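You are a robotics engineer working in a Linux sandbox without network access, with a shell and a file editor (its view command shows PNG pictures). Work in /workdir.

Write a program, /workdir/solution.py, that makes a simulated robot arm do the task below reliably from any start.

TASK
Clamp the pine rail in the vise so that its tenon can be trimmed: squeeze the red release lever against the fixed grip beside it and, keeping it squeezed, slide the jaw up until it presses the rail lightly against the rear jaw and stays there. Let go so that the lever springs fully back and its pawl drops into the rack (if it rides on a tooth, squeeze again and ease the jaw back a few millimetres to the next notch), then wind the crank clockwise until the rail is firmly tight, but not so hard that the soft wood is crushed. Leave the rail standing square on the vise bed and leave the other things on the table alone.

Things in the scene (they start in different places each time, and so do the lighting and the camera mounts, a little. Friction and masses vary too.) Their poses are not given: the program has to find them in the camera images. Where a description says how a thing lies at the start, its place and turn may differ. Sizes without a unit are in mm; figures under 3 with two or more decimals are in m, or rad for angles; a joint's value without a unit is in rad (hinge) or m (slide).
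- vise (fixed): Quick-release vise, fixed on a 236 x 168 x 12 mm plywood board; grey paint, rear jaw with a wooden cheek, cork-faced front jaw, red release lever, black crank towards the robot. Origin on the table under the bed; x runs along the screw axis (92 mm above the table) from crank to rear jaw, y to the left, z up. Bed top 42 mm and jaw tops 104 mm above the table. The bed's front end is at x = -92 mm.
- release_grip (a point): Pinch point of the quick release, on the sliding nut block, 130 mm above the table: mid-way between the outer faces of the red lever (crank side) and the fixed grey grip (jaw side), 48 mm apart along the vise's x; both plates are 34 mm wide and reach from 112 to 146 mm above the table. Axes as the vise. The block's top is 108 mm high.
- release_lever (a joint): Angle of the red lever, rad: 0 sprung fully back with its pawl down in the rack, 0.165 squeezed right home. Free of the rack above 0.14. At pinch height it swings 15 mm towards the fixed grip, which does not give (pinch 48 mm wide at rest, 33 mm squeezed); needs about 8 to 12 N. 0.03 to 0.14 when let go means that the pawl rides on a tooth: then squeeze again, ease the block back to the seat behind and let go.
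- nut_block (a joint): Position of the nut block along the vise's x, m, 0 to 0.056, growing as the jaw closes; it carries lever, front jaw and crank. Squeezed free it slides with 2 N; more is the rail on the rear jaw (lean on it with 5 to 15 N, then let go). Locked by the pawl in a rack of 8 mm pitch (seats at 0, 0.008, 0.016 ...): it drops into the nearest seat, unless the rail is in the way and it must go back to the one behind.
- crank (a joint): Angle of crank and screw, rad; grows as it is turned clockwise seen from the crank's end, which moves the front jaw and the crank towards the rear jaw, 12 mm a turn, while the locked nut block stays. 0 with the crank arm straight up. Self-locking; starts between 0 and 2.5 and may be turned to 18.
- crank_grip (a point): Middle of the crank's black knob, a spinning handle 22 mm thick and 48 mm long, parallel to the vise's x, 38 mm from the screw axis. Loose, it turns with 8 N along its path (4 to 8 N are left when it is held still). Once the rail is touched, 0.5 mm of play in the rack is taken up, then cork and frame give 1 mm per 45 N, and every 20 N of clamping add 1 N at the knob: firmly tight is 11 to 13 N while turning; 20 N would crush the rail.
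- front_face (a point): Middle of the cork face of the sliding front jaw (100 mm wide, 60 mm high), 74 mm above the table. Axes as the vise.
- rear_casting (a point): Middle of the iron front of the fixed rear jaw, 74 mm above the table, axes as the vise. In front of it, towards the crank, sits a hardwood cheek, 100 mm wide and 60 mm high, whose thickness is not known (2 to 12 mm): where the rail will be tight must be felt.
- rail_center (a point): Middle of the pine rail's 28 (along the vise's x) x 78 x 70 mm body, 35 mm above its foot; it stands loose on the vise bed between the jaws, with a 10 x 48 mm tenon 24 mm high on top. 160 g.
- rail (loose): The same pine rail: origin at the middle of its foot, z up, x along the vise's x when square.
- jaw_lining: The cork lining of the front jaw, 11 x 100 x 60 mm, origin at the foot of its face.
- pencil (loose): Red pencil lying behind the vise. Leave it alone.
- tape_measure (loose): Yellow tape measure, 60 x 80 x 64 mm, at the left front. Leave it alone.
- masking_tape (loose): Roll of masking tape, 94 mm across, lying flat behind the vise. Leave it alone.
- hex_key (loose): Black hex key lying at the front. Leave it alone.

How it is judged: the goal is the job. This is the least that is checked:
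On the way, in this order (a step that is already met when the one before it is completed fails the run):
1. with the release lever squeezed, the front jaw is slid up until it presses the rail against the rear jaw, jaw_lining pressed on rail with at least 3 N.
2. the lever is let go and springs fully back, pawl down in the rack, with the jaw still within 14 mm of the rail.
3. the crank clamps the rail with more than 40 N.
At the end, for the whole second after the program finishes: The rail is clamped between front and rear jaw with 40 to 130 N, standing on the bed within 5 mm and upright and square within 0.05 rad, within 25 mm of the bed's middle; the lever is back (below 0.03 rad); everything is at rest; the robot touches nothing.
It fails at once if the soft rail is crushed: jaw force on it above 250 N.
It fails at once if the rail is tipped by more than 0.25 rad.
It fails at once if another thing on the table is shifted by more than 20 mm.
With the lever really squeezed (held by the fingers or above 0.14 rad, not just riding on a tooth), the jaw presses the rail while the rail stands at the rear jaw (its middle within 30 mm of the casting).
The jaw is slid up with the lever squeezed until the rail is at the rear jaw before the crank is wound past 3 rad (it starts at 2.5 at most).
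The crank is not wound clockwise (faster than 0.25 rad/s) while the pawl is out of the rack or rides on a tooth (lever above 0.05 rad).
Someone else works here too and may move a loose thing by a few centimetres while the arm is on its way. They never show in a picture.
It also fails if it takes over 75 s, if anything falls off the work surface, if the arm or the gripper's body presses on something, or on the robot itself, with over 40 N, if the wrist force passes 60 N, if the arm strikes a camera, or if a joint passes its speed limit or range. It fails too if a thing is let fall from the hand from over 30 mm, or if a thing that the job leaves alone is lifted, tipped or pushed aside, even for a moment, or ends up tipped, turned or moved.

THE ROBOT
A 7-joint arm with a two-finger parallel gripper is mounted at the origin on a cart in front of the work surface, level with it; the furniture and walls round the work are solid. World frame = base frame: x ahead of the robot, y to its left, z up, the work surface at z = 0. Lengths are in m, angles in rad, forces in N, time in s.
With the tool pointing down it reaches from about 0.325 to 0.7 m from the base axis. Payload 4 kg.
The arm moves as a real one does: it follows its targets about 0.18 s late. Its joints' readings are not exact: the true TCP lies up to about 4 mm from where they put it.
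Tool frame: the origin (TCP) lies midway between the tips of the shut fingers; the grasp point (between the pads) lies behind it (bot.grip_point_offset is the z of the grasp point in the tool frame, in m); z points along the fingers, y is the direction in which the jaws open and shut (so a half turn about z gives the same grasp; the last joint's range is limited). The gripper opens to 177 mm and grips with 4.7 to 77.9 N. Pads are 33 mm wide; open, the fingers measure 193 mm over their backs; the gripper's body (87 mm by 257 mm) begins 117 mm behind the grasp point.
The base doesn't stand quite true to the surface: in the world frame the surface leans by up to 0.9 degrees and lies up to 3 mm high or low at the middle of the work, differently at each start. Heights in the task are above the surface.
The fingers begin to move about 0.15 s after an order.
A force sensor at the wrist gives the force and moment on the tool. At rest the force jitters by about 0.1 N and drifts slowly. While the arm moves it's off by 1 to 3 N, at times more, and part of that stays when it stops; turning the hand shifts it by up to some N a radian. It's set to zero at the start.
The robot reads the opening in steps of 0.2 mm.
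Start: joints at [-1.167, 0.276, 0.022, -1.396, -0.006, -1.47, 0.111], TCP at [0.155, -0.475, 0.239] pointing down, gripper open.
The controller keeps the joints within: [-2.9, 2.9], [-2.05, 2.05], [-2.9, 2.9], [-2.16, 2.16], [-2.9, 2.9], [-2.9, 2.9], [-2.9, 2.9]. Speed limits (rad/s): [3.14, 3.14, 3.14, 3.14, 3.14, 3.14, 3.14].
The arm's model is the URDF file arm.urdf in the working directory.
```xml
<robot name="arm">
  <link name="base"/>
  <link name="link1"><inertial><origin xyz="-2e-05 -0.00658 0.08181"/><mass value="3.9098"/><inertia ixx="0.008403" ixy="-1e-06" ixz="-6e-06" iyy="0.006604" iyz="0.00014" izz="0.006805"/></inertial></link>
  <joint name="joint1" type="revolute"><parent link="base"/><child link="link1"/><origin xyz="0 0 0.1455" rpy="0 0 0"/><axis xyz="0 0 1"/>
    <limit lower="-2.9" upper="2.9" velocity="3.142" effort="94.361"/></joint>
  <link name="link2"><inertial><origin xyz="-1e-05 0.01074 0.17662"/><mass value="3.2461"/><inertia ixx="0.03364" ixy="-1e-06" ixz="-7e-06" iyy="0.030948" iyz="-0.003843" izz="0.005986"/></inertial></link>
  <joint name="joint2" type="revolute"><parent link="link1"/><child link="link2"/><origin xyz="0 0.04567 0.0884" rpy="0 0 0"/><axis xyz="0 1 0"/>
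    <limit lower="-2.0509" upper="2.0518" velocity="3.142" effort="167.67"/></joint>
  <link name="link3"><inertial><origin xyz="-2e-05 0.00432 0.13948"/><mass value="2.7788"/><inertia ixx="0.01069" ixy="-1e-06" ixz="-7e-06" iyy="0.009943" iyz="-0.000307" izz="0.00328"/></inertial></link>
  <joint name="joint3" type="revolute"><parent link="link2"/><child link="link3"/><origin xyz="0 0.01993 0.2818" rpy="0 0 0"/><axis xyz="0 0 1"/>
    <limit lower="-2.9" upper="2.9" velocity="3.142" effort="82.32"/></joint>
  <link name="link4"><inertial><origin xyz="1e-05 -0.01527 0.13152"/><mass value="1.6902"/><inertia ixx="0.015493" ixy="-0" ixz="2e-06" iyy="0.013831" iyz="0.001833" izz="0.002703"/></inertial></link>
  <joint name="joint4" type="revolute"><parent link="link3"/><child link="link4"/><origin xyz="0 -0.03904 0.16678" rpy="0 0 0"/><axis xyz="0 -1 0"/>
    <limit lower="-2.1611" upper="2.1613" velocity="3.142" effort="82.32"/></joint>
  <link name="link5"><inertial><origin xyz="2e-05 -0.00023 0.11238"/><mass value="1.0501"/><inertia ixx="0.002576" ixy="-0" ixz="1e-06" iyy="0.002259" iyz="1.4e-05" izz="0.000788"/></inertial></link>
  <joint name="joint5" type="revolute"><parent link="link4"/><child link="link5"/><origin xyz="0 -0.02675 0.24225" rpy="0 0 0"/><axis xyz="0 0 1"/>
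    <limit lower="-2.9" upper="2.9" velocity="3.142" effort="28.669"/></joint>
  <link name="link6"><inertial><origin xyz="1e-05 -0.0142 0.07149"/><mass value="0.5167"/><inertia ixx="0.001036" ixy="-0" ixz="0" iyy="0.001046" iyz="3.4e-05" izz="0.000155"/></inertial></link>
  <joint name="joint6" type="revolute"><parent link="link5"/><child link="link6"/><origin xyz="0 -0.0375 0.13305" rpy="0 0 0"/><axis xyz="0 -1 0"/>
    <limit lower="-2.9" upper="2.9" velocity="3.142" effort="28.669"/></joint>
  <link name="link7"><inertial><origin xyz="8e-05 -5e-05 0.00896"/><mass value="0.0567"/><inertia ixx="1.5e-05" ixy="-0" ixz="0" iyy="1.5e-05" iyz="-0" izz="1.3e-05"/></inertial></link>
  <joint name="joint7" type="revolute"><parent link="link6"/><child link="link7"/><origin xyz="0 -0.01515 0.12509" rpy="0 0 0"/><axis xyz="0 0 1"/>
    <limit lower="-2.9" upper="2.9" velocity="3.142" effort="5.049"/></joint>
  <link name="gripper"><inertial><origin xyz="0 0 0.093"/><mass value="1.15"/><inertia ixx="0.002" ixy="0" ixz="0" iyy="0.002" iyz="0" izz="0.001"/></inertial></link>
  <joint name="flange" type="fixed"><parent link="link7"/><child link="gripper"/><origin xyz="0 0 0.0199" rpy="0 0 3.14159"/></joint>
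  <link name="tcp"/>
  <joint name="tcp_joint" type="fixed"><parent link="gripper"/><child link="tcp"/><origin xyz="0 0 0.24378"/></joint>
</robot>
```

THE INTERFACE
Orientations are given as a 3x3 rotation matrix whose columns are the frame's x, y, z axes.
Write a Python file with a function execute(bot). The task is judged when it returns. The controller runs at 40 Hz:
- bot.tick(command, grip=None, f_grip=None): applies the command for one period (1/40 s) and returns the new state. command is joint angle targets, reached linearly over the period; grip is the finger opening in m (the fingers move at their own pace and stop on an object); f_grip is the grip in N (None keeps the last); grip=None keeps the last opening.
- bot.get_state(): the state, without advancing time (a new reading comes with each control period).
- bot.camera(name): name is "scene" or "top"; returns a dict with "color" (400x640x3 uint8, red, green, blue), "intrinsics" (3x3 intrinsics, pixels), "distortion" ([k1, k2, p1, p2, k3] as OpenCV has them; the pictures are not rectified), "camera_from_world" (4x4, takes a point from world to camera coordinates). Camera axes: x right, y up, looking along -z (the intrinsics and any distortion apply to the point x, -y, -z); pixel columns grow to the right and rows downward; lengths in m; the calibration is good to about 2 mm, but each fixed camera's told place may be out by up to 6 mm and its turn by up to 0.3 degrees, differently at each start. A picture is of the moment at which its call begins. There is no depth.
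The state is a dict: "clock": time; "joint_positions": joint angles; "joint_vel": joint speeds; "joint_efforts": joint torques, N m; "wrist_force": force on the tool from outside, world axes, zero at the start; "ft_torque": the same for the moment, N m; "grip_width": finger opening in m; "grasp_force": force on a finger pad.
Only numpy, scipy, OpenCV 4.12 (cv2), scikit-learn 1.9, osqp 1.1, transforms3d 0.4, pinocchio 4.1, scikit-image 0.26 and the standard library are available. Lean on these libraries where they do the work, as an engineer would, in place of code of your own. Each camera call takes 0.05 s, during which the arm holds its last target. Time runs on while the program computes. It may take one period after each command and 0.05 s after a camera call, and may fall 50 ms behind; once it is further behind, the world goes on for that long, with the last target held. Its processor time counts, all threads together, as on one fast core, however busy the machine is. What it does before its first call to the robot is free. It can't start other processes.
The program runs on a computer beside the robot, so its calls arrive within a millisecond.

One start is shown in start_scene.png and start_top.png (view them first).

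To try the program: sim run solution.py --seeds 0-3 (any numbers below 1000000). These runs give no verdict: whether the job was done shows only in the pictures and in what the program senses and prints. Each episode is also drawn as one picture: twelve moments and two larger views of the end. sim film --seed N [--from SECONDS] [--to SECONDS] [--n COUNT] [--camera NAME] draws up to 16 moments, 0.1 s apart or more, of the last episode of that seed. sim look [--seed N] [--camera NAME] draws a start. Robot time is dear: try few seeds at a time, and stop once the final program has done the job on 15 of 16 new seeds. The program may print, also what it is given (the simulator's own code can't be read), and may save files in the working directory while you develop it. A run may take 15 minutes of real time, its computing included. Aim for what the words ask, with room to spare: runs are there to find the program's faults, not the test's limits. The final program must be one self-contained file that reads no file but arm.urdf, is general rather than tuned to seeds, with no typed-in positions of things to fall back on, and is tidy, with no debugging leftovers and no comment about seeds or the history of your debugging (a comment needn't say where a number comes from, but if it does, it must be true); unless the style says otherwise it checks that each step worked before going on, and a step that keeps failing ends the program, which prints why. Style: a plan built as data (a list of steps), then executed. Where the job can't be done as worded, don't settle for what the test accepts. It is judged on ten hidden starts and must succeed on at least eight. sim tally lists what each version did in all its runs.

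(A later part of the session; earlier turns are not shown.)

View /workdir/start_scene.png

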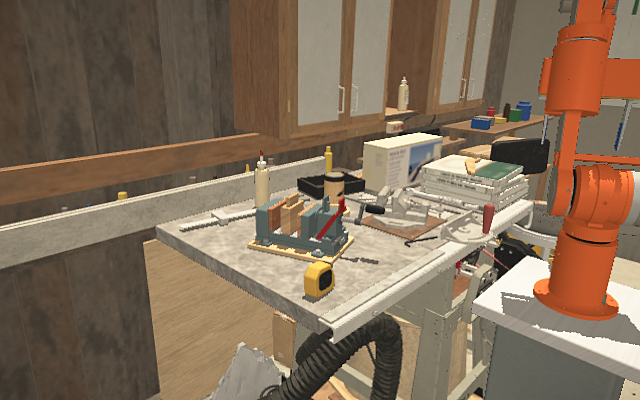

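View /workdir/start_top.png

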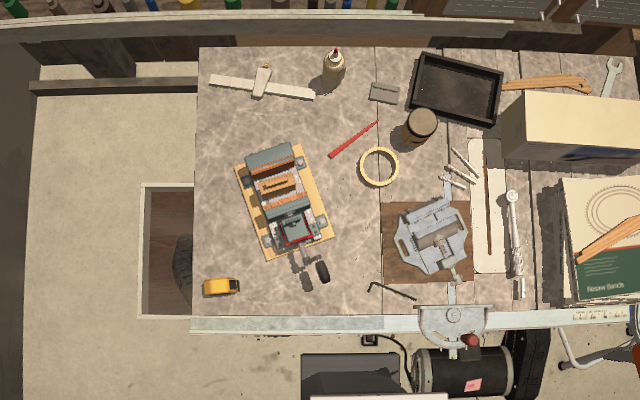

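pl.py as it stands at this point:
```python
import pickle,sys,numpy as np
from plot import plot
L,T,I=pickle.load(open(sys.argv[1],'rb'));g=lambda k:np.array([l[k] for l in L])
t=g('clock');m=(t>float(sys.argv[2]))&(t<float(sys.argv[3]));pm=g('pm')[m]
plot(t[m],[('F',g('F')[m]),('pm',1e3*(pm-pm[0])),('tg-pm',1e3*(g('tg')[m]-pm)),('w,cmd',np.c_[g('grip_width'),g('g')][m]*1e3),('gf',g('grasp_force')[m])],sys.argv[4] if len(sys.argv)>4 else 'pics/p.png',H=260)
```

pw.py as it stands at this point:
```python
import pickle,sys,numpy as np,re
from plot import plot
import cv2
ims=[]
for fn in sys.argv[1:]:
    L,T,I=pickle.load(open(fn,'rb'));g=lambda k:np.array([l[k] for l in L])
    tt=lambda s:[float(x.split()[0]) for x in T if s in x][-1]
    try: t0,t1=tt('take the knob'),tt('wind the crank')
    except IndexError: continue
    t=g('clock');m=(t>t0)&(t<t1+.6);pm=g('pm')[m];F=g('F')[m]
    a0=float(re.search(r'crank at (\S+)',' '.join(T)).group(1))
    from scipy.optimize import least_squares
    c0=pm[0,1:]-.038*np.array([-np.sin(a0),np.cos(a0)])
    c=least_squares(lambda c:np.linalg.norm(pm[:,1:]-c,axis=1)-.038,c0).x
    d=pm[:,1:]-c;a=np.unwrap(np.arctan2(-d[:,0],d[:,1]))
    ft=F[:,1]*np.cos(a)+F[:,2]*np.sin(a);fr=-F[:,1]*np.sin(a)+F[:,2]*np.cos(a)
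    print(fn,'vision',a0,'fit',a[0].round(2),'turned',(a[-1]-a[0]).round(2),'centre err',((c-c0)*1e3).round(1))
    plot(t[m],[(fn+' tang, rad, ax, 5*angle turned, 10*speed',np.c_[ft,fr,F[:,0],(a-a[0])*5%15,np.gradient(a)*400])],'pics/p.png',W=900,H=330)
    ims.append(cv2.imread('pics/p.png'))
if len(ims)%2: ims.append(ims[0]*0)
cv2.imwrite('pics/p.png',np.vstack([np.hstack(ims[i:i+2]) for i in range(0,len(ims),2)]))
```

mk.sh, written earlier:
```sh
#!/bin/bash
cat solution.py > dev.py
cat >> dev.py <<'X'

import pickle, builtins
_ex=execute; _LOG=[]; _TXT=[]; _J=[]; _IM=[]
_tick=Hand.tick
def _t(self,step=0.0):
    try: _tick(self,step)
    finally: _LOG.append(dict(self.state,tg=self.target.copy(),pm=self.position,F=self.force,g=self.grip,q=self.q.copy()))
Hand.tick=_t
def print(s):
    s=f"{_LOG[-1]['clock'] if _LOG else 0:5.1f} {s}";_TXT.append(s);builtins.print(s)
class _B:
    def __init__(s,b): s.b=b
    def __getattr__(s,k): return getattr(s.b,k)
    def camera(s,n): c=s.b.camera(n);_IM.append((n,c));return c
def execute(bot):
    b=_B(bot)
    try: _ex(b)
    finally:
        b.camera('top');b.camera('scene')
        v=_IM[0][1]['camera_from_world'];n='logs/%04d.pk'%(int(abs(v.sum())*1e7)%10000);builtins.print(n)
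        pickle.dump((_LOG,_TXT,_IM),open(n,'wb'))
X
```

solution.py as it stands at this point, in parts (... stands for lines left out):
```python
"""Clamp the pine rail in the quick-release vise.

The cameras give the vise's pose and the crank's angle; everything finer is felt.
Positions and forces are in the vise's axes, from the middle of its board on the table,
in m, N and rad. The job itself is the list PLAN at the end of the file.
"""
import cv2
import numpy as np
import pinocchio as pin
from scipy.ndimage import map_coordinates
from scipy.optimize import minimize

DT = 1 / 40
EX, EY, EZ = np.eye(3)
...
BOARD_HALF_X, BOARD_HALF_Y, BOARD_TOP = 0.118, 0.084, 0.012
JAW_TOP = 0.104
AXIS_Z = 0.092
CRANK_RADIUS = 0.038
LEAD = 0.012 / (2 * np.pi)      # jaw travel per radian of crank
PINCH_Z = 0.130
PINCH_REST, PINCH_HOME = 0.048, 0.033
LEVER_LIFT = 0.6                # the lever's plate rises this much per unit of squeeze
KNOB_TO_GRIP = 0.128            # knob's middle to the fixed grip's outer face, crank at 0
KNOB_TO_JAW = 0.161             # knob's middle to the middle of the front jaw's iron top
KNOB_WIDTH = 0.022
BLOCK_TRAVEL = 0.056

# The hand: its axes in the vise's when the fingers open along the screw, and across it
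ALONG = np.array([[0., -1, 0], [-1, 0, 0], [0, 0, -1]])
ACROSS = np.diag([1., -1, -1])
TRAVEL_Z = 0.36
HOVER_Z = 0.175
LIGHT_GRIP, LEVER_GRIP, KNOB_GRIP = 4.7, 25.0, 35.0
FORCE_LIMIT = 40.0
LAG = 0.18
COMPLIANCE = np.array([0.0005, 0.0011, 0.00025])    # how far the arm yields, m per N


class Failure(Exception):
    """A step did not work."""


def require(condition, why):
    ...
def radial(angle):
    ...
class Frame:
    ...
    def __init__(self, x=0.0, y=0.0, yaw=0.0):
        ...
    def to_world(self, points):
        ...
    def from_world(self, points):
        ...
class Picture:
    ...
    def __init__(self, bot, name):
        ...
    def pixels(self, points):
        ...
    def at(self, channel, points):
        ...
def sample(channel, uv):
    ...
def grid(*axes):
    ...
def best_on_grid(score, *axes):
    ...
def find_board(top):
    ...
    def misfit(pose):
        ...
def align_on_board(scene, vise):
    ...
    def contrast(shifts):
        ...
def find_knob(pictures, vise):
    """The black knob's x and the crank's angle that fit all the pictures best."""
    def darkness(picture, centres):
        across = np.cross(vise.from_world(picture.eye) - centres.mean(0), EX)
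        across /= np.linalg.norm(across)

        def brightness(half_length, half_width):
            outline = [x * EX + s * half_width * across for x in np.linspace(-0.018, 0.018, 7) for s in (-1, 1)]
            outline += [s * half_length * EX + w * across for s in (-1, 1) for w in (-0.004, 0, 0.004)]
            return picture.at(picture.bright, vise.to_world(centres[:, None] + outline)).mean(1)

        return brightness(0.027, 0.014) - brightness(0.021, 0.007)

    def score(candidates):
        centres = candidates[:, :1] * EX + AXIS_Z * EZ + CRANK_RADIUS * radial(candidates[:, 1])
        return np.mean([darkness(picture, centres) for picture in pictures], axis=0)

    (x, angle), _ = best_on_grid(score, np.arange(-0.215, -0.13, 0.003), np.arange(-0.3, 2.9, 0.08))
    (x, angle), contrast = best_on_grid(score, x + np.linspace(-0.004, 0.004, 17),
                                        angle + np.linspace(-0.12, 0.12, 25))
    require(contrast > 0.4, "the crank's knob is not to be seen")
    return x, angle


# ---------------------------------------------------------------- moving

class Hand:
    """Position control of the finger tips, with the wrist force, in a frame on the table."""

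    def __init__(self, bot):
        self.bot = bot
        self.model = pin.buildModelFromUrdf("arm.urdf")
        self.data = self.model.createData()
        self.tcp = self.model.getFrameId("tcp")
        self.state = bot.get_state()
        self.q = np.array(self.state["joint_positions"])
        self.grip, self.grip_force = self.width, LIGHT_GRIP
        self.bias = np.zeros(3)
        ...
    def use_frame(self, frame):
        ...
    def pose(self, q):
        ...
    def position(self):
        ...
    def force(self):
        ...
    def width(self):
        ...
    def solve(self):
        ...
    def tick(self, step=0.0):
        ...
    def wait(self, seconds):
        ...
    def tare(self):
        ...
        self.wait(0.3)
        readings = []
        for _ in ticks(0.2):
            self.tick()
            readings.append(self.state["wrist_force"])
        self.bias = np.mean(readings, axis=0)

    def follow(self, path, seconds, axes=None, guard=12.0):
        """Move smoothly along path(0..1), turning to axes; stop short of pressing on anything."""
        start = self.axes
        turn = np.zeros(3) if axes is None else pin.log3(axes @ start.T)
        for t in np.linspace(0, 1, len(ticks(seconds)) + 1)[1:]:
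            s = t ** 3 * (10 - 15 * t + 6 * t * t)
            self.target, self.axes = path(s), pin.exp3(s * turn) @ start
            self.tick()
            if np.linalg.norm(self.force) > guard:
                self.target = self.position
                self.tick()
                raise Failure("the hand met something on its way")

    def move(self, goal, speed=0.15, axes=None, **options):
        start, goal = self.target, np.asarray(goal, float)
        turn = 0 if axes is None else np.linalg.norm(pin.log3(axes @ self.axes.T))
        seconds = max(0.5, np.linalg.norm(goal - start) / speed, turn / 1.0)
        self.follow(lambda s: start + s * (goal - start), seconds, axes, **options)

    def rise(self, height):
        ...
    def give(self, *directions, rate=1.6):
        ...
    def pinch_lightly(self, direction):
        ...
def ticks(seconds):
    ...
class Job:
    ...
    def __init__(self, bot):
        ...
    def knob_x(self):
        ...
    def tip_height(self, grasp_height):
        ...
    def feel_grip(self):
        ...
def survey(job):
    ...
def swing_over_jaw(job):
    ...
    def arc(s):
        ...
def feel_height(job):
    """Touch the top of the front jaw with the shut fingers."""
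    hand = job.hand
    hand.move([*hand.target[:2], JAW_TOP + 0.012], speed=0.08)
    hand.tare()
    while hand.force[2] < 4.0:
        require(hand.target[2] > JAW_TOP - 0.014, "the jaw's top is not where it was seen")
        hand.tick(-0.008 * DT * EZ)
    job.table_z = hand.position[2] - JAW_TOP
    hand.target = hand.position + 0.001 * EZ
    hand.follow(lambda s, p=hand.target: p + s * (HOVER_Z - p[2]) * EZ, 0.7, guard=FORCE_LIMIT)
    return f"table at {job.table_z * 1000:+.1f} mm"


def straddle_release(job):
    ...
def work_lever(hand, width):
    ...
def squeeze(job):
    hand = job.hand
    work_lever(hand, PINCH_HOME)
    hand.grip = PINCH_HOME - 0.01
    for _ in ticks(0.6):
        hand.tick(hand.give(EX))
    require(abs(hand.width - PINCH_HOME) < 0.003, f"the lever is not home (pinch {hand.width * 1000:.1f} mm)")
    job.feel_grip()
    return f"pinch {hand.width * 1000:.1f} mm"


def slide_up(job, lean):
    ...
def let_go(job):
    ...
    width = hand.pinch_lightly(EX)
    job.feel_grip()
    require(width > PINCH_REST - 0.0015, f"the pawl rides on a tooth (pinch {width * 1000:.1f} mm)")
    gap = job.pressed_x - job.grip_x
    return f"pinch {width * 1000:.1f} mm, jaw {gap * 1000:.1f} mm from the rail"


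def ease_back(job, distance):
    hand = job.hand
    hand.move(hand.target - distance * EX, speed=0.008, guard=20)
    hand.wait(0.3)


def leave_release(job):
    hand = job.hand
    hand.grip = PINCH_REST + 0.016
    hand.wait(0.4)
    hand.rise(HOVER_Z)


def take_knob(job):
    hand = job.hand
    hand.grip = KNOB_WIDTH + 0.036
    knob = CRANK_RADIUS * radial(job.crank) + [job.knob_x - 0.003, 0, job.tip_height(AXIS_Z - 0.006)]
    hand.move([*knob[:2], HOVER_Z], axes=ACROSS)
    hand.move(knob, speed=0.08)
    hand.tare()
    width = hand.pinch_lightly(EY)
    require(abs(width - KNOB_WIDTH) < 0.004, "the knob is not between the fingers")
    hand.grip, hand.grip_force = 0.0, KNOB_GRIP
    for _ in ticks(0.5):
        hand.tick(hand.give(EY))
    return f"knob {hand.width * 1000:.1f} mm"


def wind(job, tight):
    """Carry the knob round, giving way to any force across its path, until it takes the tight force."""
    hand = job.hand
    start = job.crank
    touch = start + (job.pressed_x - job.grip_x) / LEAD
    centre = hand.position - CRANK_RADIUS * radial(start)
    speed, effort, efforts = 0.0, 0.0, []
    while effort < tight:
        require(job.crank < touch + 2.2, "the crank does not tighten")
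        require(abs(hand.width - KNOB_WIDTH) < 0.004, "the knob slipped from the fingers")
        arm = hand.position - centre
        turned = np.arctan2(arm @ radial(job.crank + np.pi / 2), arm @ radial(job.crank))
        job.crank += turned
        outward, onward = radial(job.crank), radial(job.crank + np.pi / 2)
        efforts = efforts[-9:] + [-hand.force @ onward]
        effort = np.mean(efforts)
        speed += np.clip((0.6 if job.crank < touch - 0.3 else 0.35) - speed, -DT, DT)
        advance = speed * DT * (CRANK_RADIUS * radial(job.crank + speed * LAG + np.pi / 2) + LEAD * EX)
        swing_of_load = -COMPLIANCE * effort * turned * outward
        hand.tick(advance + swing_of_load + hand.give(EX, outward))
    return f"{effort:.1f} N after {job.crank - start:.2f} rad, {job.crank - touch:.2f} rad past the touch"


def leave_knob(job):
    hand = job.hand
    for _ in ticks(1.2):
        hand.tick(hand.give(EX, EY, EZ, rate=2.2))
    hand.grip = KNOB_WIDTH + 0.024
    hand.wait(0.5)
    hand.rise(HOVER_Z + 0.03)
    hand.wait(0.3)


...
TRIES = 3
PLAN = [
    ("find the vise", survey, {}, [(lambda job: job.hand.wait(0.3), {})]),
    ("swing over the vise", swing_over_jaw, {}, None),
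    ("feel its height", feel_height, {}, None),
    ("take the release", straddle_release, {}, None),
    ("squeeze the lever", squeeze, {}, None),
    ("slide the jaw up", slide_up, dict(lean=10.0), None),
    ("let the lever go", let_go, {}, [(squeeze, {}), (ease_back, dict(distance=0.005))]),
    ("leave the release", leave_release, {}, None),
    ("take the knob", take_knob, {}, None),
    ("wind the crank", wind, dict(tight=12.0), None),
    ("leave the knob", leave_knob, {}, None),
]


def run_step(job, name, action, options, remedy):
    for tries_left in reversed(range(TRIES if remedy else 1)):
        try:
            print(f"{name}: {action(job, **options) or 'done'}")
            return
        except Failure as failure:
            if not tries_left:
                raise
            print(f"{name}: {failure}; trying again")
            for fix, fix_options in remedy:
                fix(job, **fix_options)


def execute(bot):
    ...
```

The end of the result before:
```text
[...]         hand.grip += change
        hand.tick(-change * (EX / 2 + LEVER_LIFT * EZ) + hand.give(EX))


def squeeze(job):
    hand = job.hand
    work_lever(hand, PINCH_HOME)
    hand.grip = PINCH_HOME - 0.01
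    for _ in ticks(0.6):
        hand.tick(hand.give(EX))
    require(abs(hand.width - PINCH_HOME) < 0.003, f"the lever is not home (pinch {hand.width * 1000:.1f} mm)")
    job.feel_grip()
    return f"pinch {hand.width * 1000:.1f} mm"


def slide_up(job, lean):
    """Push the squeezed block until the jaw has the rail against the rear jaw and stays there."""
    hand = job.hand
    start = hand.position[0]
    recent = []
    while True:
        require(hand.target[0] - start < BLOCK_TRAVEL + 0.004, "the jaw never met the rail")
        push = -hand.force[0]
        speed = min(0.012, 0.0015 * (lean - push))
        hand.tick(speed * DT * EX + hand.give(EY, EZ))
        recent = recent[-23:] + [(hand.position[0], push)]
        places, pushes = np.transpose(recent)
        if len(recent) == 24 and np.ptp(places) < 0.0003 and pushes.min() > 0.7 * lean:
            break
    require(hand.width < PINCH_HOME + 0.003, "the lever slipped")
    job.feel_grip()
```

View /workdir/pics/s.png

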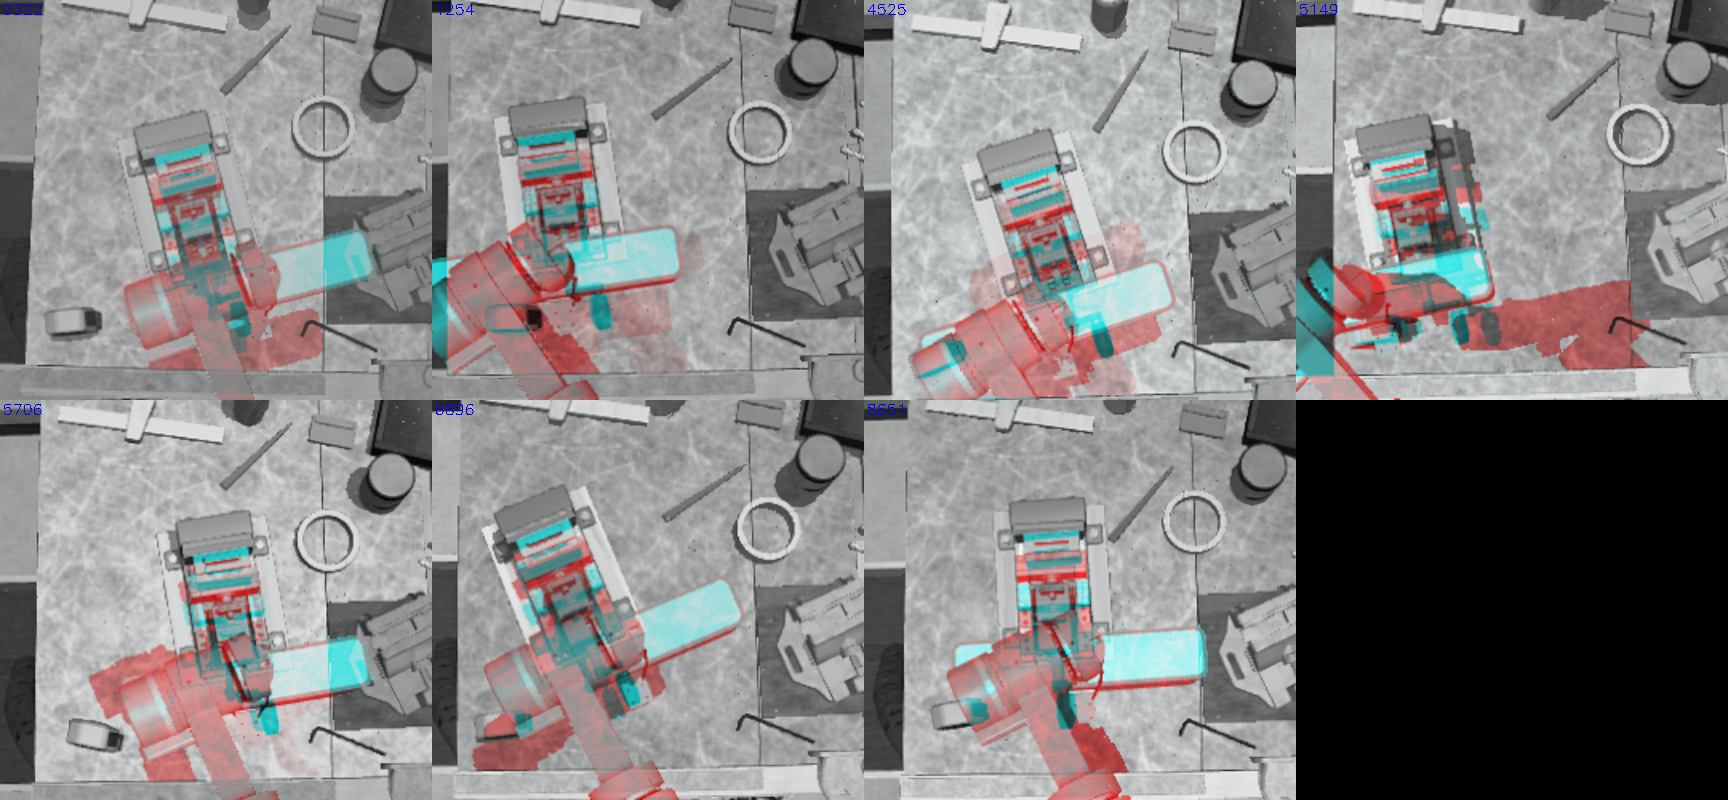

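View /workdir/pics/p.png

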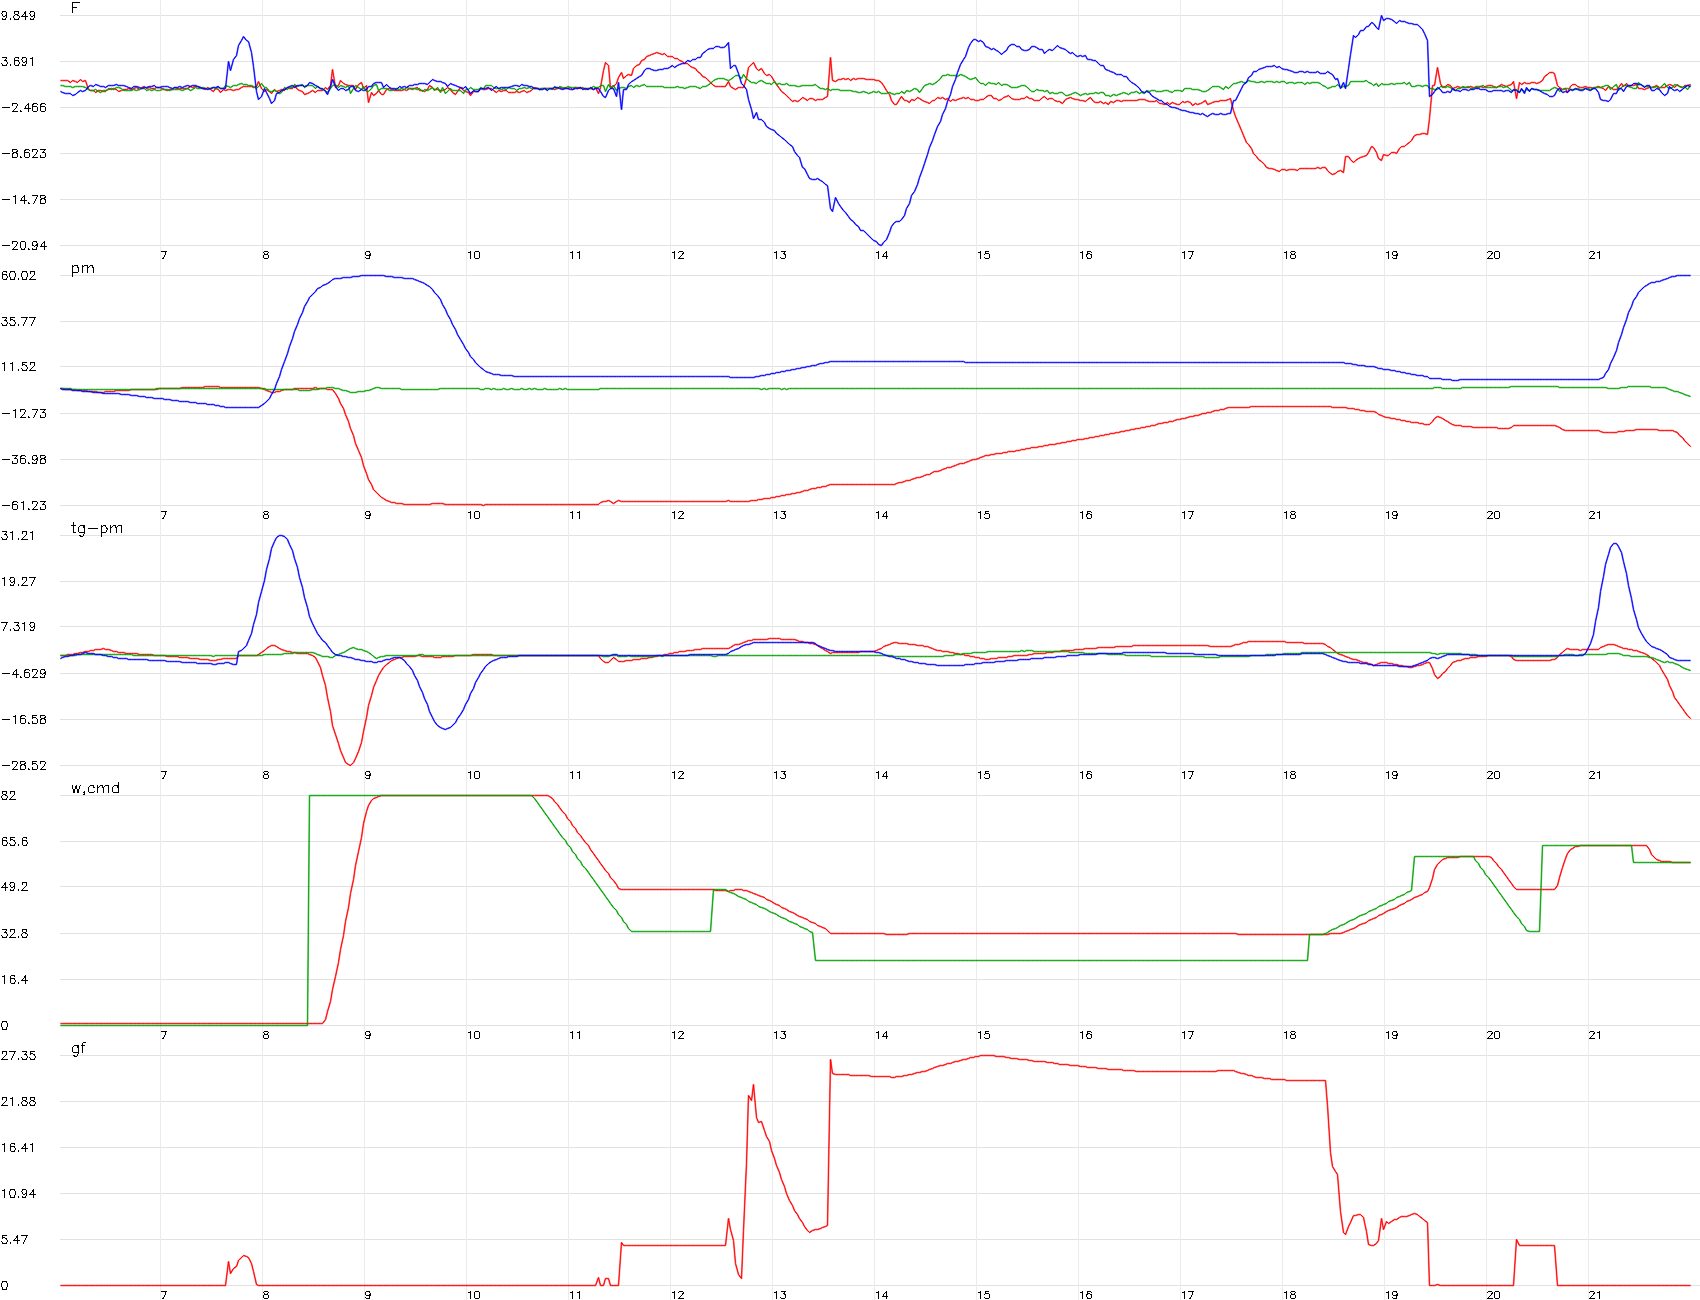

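```bash
cd /workdir; python - <<'E'
s=open('solution.py').read()
def rep(a,b):
    global s
    assert s.count(a)==1,a
    s=s.replace(a,b)
rep('''BLOCK_TRAVEL = 0.056
''','''BLOCK_TRAVEL = 0.056
RAIL_HALF_Y, RAIL_TOP = 0.039, 0.112
''')
rep('''    return x, angle

''','''    return x, angle


def find_rail(top, vise):
    """How far the rail stands to the left of the bed's middle, by the two ends of its top."""
    def score(candidates):
        ends = grid(np.linspace(-0.008, 0.008, 5), [-RAIL_HALF_Y, RAIL_HALF_Y], [RAIL_TOP])[:, :, 0]
        inward = -0.004 * np.sign(ends) * EY
        points = np.pad(candidates, ((0, 0), (0, 1)))[:, None, None] + ends
        inside, outside = top.at(top.yellow, vise.to_world([points + inward, points - inward]))
        return (inside - outside).mean(1).min(1)

    (_, y), contrast = best_on_grid(score, np.arange(0.02, 0.06, 0.002), np.arange(-0.04, 0.04, 0.001))
    require(contrast > 0.1, "the rail is not to be seen between the jaws")
    return y

''')
rep('''    for _ in ticks(0.6):
        hand.tick(hand.give(EX))
''','''    for _ in ticks(0.6):
        hand.tick(hand.give(EX, EZ))
''')
a=s.index("def ease_back");b=s.index("def take_knob")
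s=s[:a]+'''def ease_back(job):
    """Draw the squeezed block back to the seat behind: 4 to 8 mm from the rail when the pawl rides."""
    hand = job.hand
    goal = min(job.pressed_x - 0.006, job.grip_x - 0.002)
    for _ in ticks(4):
        job.feel_grip()
        if job.grip_x < goal + 0.0005:
            return
        speed = np.clip(2.0 * (job.grip_x - goal), 0.003, 0.008)
        hand.tick(-speed * DT * EX + hand.give(EY, EZ))
    raise Failure("the block does not slide back")


def open_and_rise(job, margin=0.016, height=HOVER_Z):
    """Take the load off the fingers, open them and lift them clear."""
    hand = job.hand
    for _ in ticks(1.5):
        if np.linalg.norm(hand.force) < 2.0:
            break
        hand.tick(hand.give(EX, EY, EZ, rate=2.2))
    opening = hand.grip = hand.width + margin
    hand.wait(0.5)
    require(hand.width > opening - 0.003, "the fingers do not open")
    hand.rise(height)


'''+s[b:]
a=s.index("def leave_knob");b=s.index("def run_step")
s=s[:a]+'''def inspect_rail(job):
    job.hand.wait(0.3)
    offset = find_rail(Picture(job.bot, "top"), job.vise)
    require(abs(offset) < 0.025, f"the rail stands {offset * 1000:+.0f} mm off the bed's middle")
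    return f"{offset * 1000:+.0f} mm from the bed's middle"


def pause(job):
    job.hand.wait(0.3)


class Step(NamedTuple):
    name: str
    action: Callable    # raises Failure if it did not work
    remedy: tuple = ()  # what to do before trying again; with none, a failure is final


TRIES = 3
PLAN = [
    Step("find the vise", survey, remedy=(pause,)),
    Step("swing over the vise", swing_over_jaw),
    Step("feel its height", feel_height),
    Step("take the release", straddle_release, remedy=(open_and_rise,)),
    Step("squeeze the lever", squeeze, remedy=(open_and_rise, straddle_release)),
    Step("slide the jaw up", partial(slide_up, lean=10.0)),
    Step("let the lever go", let_go, remedy=(squeeze, ease_back)),
    Step("leave the release", open_and_rise),
    Step("take the knob", take_knob, remedy=(open_and_rise,)),
    Step("wind the crank", partial(wind, tight=12.0)),
    Step("leave the knob", partial(open_and_rise, margin=0.024, height=HOVER_Z + 0.03)),
    Step("inspect the rail", inspect_rail, remedy=(pause,)),
]


def run_step(job, step):
    for tries_left in reversed(range(TRIES if step.remedy else 1)):
        try:
            print(f"{step.name}: {step.action(job) or 'done'}")
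            return
        except Failure as failure:
            if not tries_left:
                raise
            print(f"{step.name}: {failure}; trying again")
            for action in step.remedy:
                action(job)


def execute(bot):
    job = Job(bot)
    for step in PLAN:
        try:
            run_step(job, step)
        except Failure as failure:
            print(f"Stopped, could not {step.name}: {failure}")
            return
'''
rep('''import cv2
''','''from functools import partial
from typing import Callable, NamedTuple

import cv2
''')
rep('''    return f"{effort:.1f} N after''','''    require(job.crank > touch, "the crank jammed before the jaw reached the rail")
    return f"{effort:.1f} N after''')
rep('''    hand.target = hand.position + 0.001 * EZ
    hand.follow(lambda s, p=hand.target: p + s * (HOVER_Z - p[2]) * EZ, 0.7, guard=FORCE_LIMIT)
''','''    hand.target = hand.position + 0.001 * EZ
    hand.wait(0.2)
    hand.rise(HOVER_Z)
''')
rep("def follow(self, path, seconds, axes=None, guard=12.0):","def follow(self, path, seconds, axes=None):")
rep("> guard:","> BUMP_FORCE:")
rep("FORCE_LIMIT = 40.0","BUMP_FORCE, FORCE_LIMIT = 12.0, 40.0")
rep("axes=None, **options):","axes=None):")
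rep("seconds, axes, **options)","seconds, axes)")
rep("max(0.5, np.linalg.norm(goal - start) / speed, turn / 1.0)","max(0.5, np.linalg.norm(goal - start) / speed, turn / TURN_SPEED)")
rep("LAG = 0.18\n","TURN_SPEED = 0.9\nLAG = 0.18\n")
open('solution.py','w').write(s)
E
python - <<'E'
import glob,pickle,solution as S
class B:
    def __init__(s,c): s.c=c
    def camera(s,n): return s.c
o=S.best_on_grid
def b(*a):
    r=o(*a);print(r,end=' ');return r
S.best_on_grid=b
for f in sorted(glob.glob('logs/*')):
    L,T,I=pickle.load(open(f,'rb'));t=[S.Picture(B(c),'top') for n,c in I if n=='top'];v=S.find_board(t[0])
    S.find_rail(t[0],v);S.find_rail(t[-1],v);print(f)
E
mkdir -p old; mv logs/* old; ./mk.sh; sim run dev.py --seeds 10-13
```

```text
(array([ 0.032, -0.004]), np.float32(0.34959173)) (array([ 0.042, -0.005]), np.float32(0.30174464)) logs/0322.pk
(array([0.02 , 0.002]), np.float32(0.19561958)) (array([0.042, 0.006]), np.float32(0.25572217)) logs/1254.pk
(array([ 0.03 , -0.004]), np.float32(0.3996509)) (array([ 0.038, -0.005]), np.float32(0.35990337)) logs/4525.pk
(array([ 0.034, -0.001]), np.float32(0.30006582)) (array([ 0.034, -0.001]), np.float32(0.24834907)) logs/5149.pk
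(array([ 0.03 , -0.003]), np.float32(0.37457743)) (array([ 0.034, -0.003]), np.float32(0.32026047)) logs/5706.pk
(array([ 0.026, -0.003]), np.float32(0.34364238)) (array([ 0.038, -0.003]), np.float32(0.27459925)) logs/6896.pk
(array([ 0.024, -0.004]), np.float32(0.3569925)) (array([ 0.036, -0.003]), np.float32(0.30517095)) logs/8651.pk
seed 10: ran (31.84 s, 0.22 s of it while the program computed)
  peaks (forces smoothed over 0.04 s; joint_speed as a share of its limit): {'wrist_N': 14.18, 'joint_speed': 0.53}
  printed:
      0.0 find the vise: vise at [0.569 0.218], crank at 1.03 rad
      5.1 swing over the vise: done
      8.5 feel its height: table at +1.8 mm
     11.8 take the release: pinch 48.0 mm
     13.4 squeeze the lever: pinch 32.5 mm
     16.8 slide the jaw up: slid 30.8 mm, leaning with 10.0 N
     19.5 let the lever go: pinch 48.0 mm, jaw -0.8 mm from the rail
     20.8 leave the release: done
     25.7 take the knob: knob 21.6 mm
     27.3 wind the crank: 12.0 N after 0.33 rad, 0.73 rad past the touch
     30.1 leave the knob: done
     30.4 inspect the rail: -3 mm from the bed's middle
    logs/0125.pk
seed 11: ran (38.18 s, 0.21 s of it while the program computed)
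  peaks (forces smoothed over 0.04 s; joint_speed as a share of its limit): {'wrist_N': 12.61, 'joint_speed': 0.53}
  printed:
      0.0 find the vise: vise at [0.583 0.227], crank at 0.68 rad
      5.1 swing over the vise: done
      9.3 feel its height: table at -4.0 mm
     13.6 take the release: pinch 48.0 mm
     15.1 squeeze the lever: pinch 32.2 mm
     20.1 slide the jaw up: slid 48.4 mm, leaning with 9.7 N
     22.8 let the lever go: pinch 48.0 mm, jaw 1.0 mm from the rail
     24.1 leave the release: done
     28.9 take the knob: knob 21.6 mm
     33.4 wind the crank: 12.0 N after 1.44 rad, 0.93 rad past the touch
     36.4 leave the knob: done
     36.7 inspect the rail: +2 mm from the bed's middle
    logs/1909.pk
seed 12: ran (38.41 s, 0.23 s of it while the program computed)
  peaks (forces smoothed over 0.04 s; joint_speed as a share of its limit): {'wrist_N': 17.0, 'joint_speed': 0.52}
  printed:
      0.0 find the vise: vise at [0.595 0.182], crank at 1.04 rad
      5.1 swing over the vise: done
      8.8 feel its height: table at +0.1 mm
     12.1 take the release: pinch 48.2 mm
     13.7 squeeze the lever: pinch 32.1 mm
     18.7 slide the jaw up: slid 50.8 mm, leaning with 9.4 N
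     21.0 let the lever go: pinch 48.2 mm, jaw 2.9 mm from the rail
     22.0 leave the release: done
     27.1 take the knob: knob 21.6 mm
     33.6 wind the crank: 12.0 N after 2.50 rad, 0.99 rad past the touch
     36.7 leave the knob: done
     37.0 inspect the rail: -2 mm from the bed's middle
    logs/5098.pk
seed 13: ran (37.22 s, 0.19 s of it while the program computed)
  peaks (forces smoothed over 0.04 s; joint_speed as a share of its limit): {'wrist_N': 14.87, 'joint_speed': 0.51}
  printed:
      0.0 find the vise: vise at [0.6  0.23], crank at 1.95 rad
      5.0 swing over the vise: done
      8.7 feel its height: table at +0.1 mm
     12.3 take the release: pinch 48.0 mm
     13.9 squeeze the lever: pinch 32.4 mm
     18.9 slide the jaw up: slid 49.3 mm, leaning with 10.0 N
     21.2 let the lever go: pinch 48.2 mm, jaw 1.4 mm from the rail
     22.2 leave the release: done
     27.5 take the knob: knob 21.6 mm
     32.4 wind the crank: 12.0 N after 1.67 rad, 0.96 rad past the touch
     35.5 leave the knob: done
     35.8 inspect the rail: +6 mm from the bed's middle
    logs/8749.pk
seed 10 drawn, picture: /workdir/pics/film_23_10.png
seed 11 drawn, picture: /workdir/pics/film_23_11.png
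seed 12 drawn, picture: /workdir/pics/film_23_12.png
seed 13 drawn, picture: /workdir/pics/film_23_13.png
4 run
```

```bash
cd /workdir; python pl.py logs/0125.pk 14.5 21 pics/s.png; python pw.py logs/*.pk
```

View /workdir/pics/p.png

View /workdir/pics/s.png

```text
logs/0125.pk vision 1.03 fit 1.02 turned 0.38 centre err [-0.1 -0.3]
logs/1909.pk vision 0.68 fit 0.65 turned 1.5 centre err [-0.7 -0.9]
logs/5098.pk vision 1.04 fit 0.99 turned 2.61 centre err [-0.9 -1.8]
logs/8749.pk vision 1.95 fit 1.96 turned 1.69 centre err [-0.3  0.4]
```

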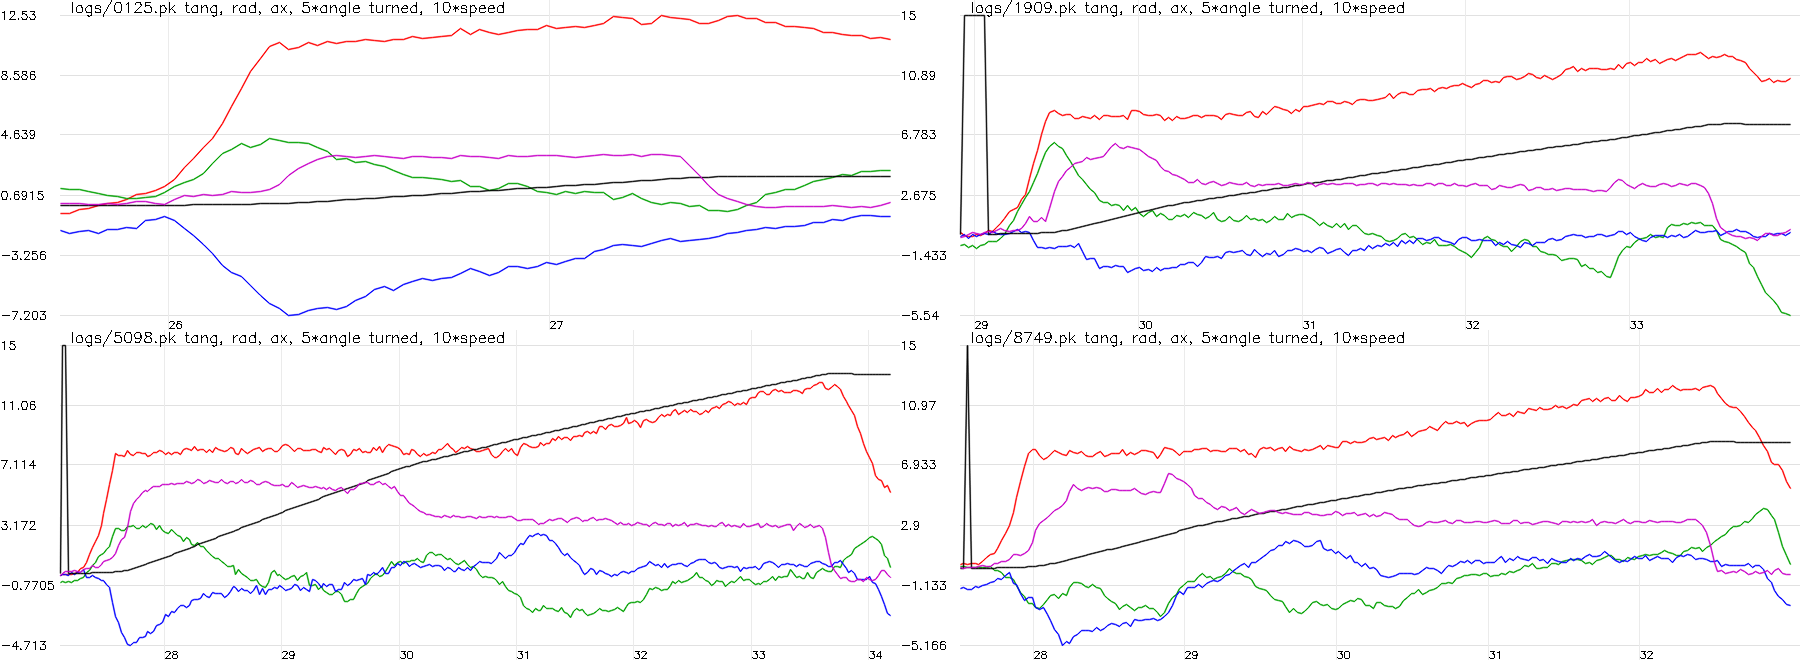

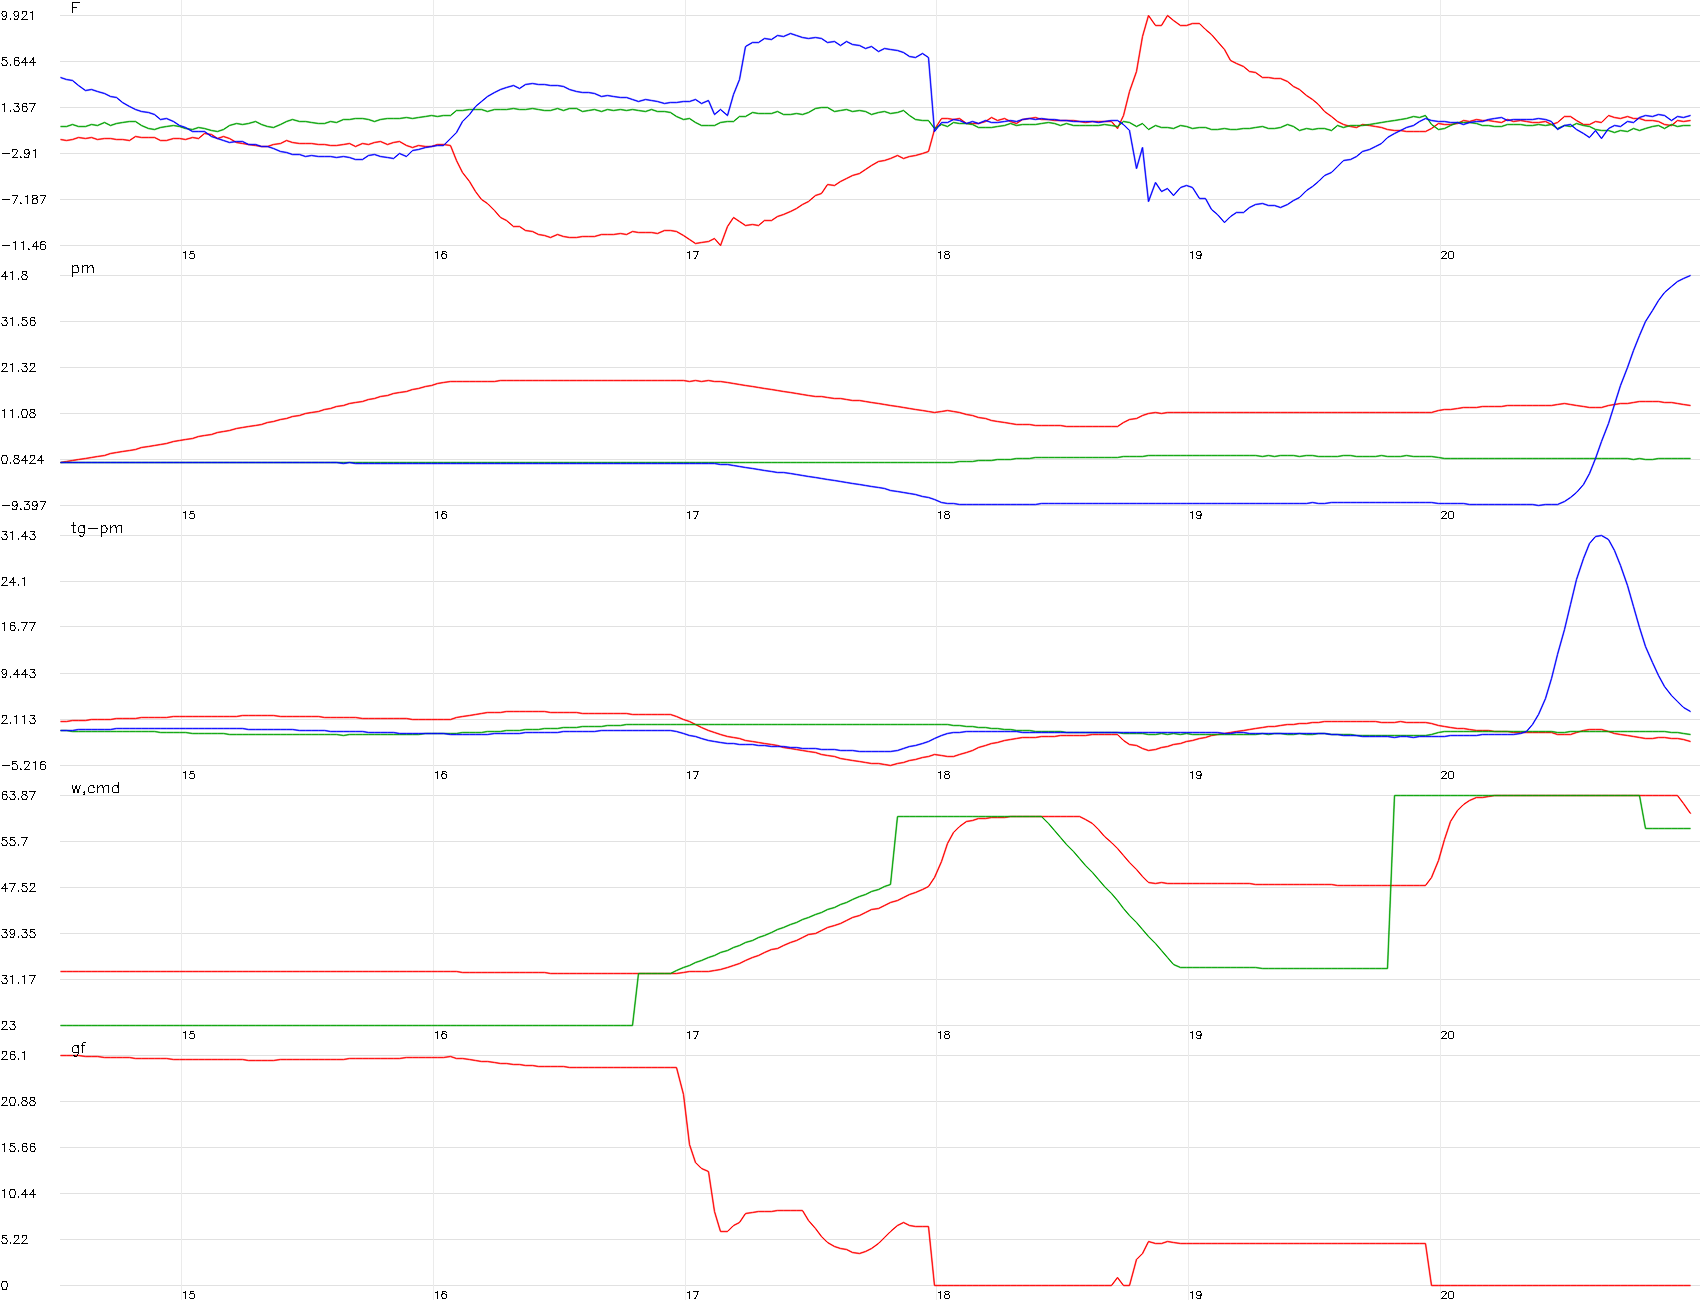

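```bash
cd /workdir; python - <<'E'
import glob,pickle,numpy as np
for f in sorted(glob.glob('logs/*')+glob.glob('old/*')):
    L,T,I=pickle.load(open(f,'rb'));t=np.array([l['clock'] for l in L])
    def at(s):
        tt=[float(x.split()[0]) for x in T if s in x][-1];l=L[np.argmin(abs(t-tt+.03))];return 1e3*(l['pm'][0]+l['grip_width']/2)
    s0,p,s1=at('take the release'),at('slide the'),at('let the lever')
    print(f,'pred gap %.1f'%((p-s0)%8),'meas gap %.1f'%(p-s1),'seat err %.1f'%((s1-s0+4)%8-4),'squeeze shift %.1f'%(at('squeeze the')-s0),[x[-50:] for x in T if 'wind' in x])
E
```

```text
logs/0125.pk pred gap 6.7 meas gap -0.8 seat err -0.5 squeeze shift 0.1 ['nk: 12.0 N after 0.33 rad, 0.73 rad past the touch']
logs/1909.pk pred gap 0.6 meas gap 1.0 seat err -0.3 squeeze shift 0.3 ['nk: 12.0 N after 1.44 rad, 0.93 rad past the touch']
logs/5098.pk pred gap 2.8 meas gap 2.8 seat err -0.0 squeeze shift 0.1 ['nk: 12.0 N after 2.50 rad, 0.99 rad past the touch']
logs/8749.pk pred gap 1.2 meas gap 1.4 seat err -0.1 squeeze shift 0.1 ['nk: 12.0 N after 1.67 rad, 0.96 rad past the touch']
old/0322.pk pred gap 7.8 meas gap 0.4 seat err -0.7 squeeze shift -1.4 ['nk: 12.0 N after 1.08 rad, 0.86 rad past the touch']
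old/1254.pk pred gap 1.8 meas gap 2.0 seat err -0.1 squeeze shift -0.3 ['nk: 12.0 N after 1.77 rad, 0.74 rad past the touch']
old/4525.pk pred gap 1.9 meas gap 1.7 seat err 0.2 squeeze shift 1.1 ['nk: 12.1 N after 1.93 rad, 1.05 rad past the touch']
old/5149.pk pred gap 2.0 meas gap 2.6 seat err -0.6 squeeze shift -0.3 ['nk: 12.0 N after 1.96 rad, 0.61 rad past the touch']
old/5706.pk pred gap 0.7 meas gap 0.8 seat err -0.0 squeeze shift 1.0 ['nk: 12.0 N after 1.18 rad, 0.77 rad past the touch']
old/6896.pk pred gap 0.1 meas gap 0.5 seat err -0.4 squeeze shift -1.1 ['nk: 12.0 N after 1.11 rad, 0.85 rad past the touch']
old/8651.pk pred gap 1.8 meas gap 1.7 seat err 0.0 squeeze shift -0.1 ['nk: 12.0 N after 1.81 rad, 0.91 rad past the touch']
```

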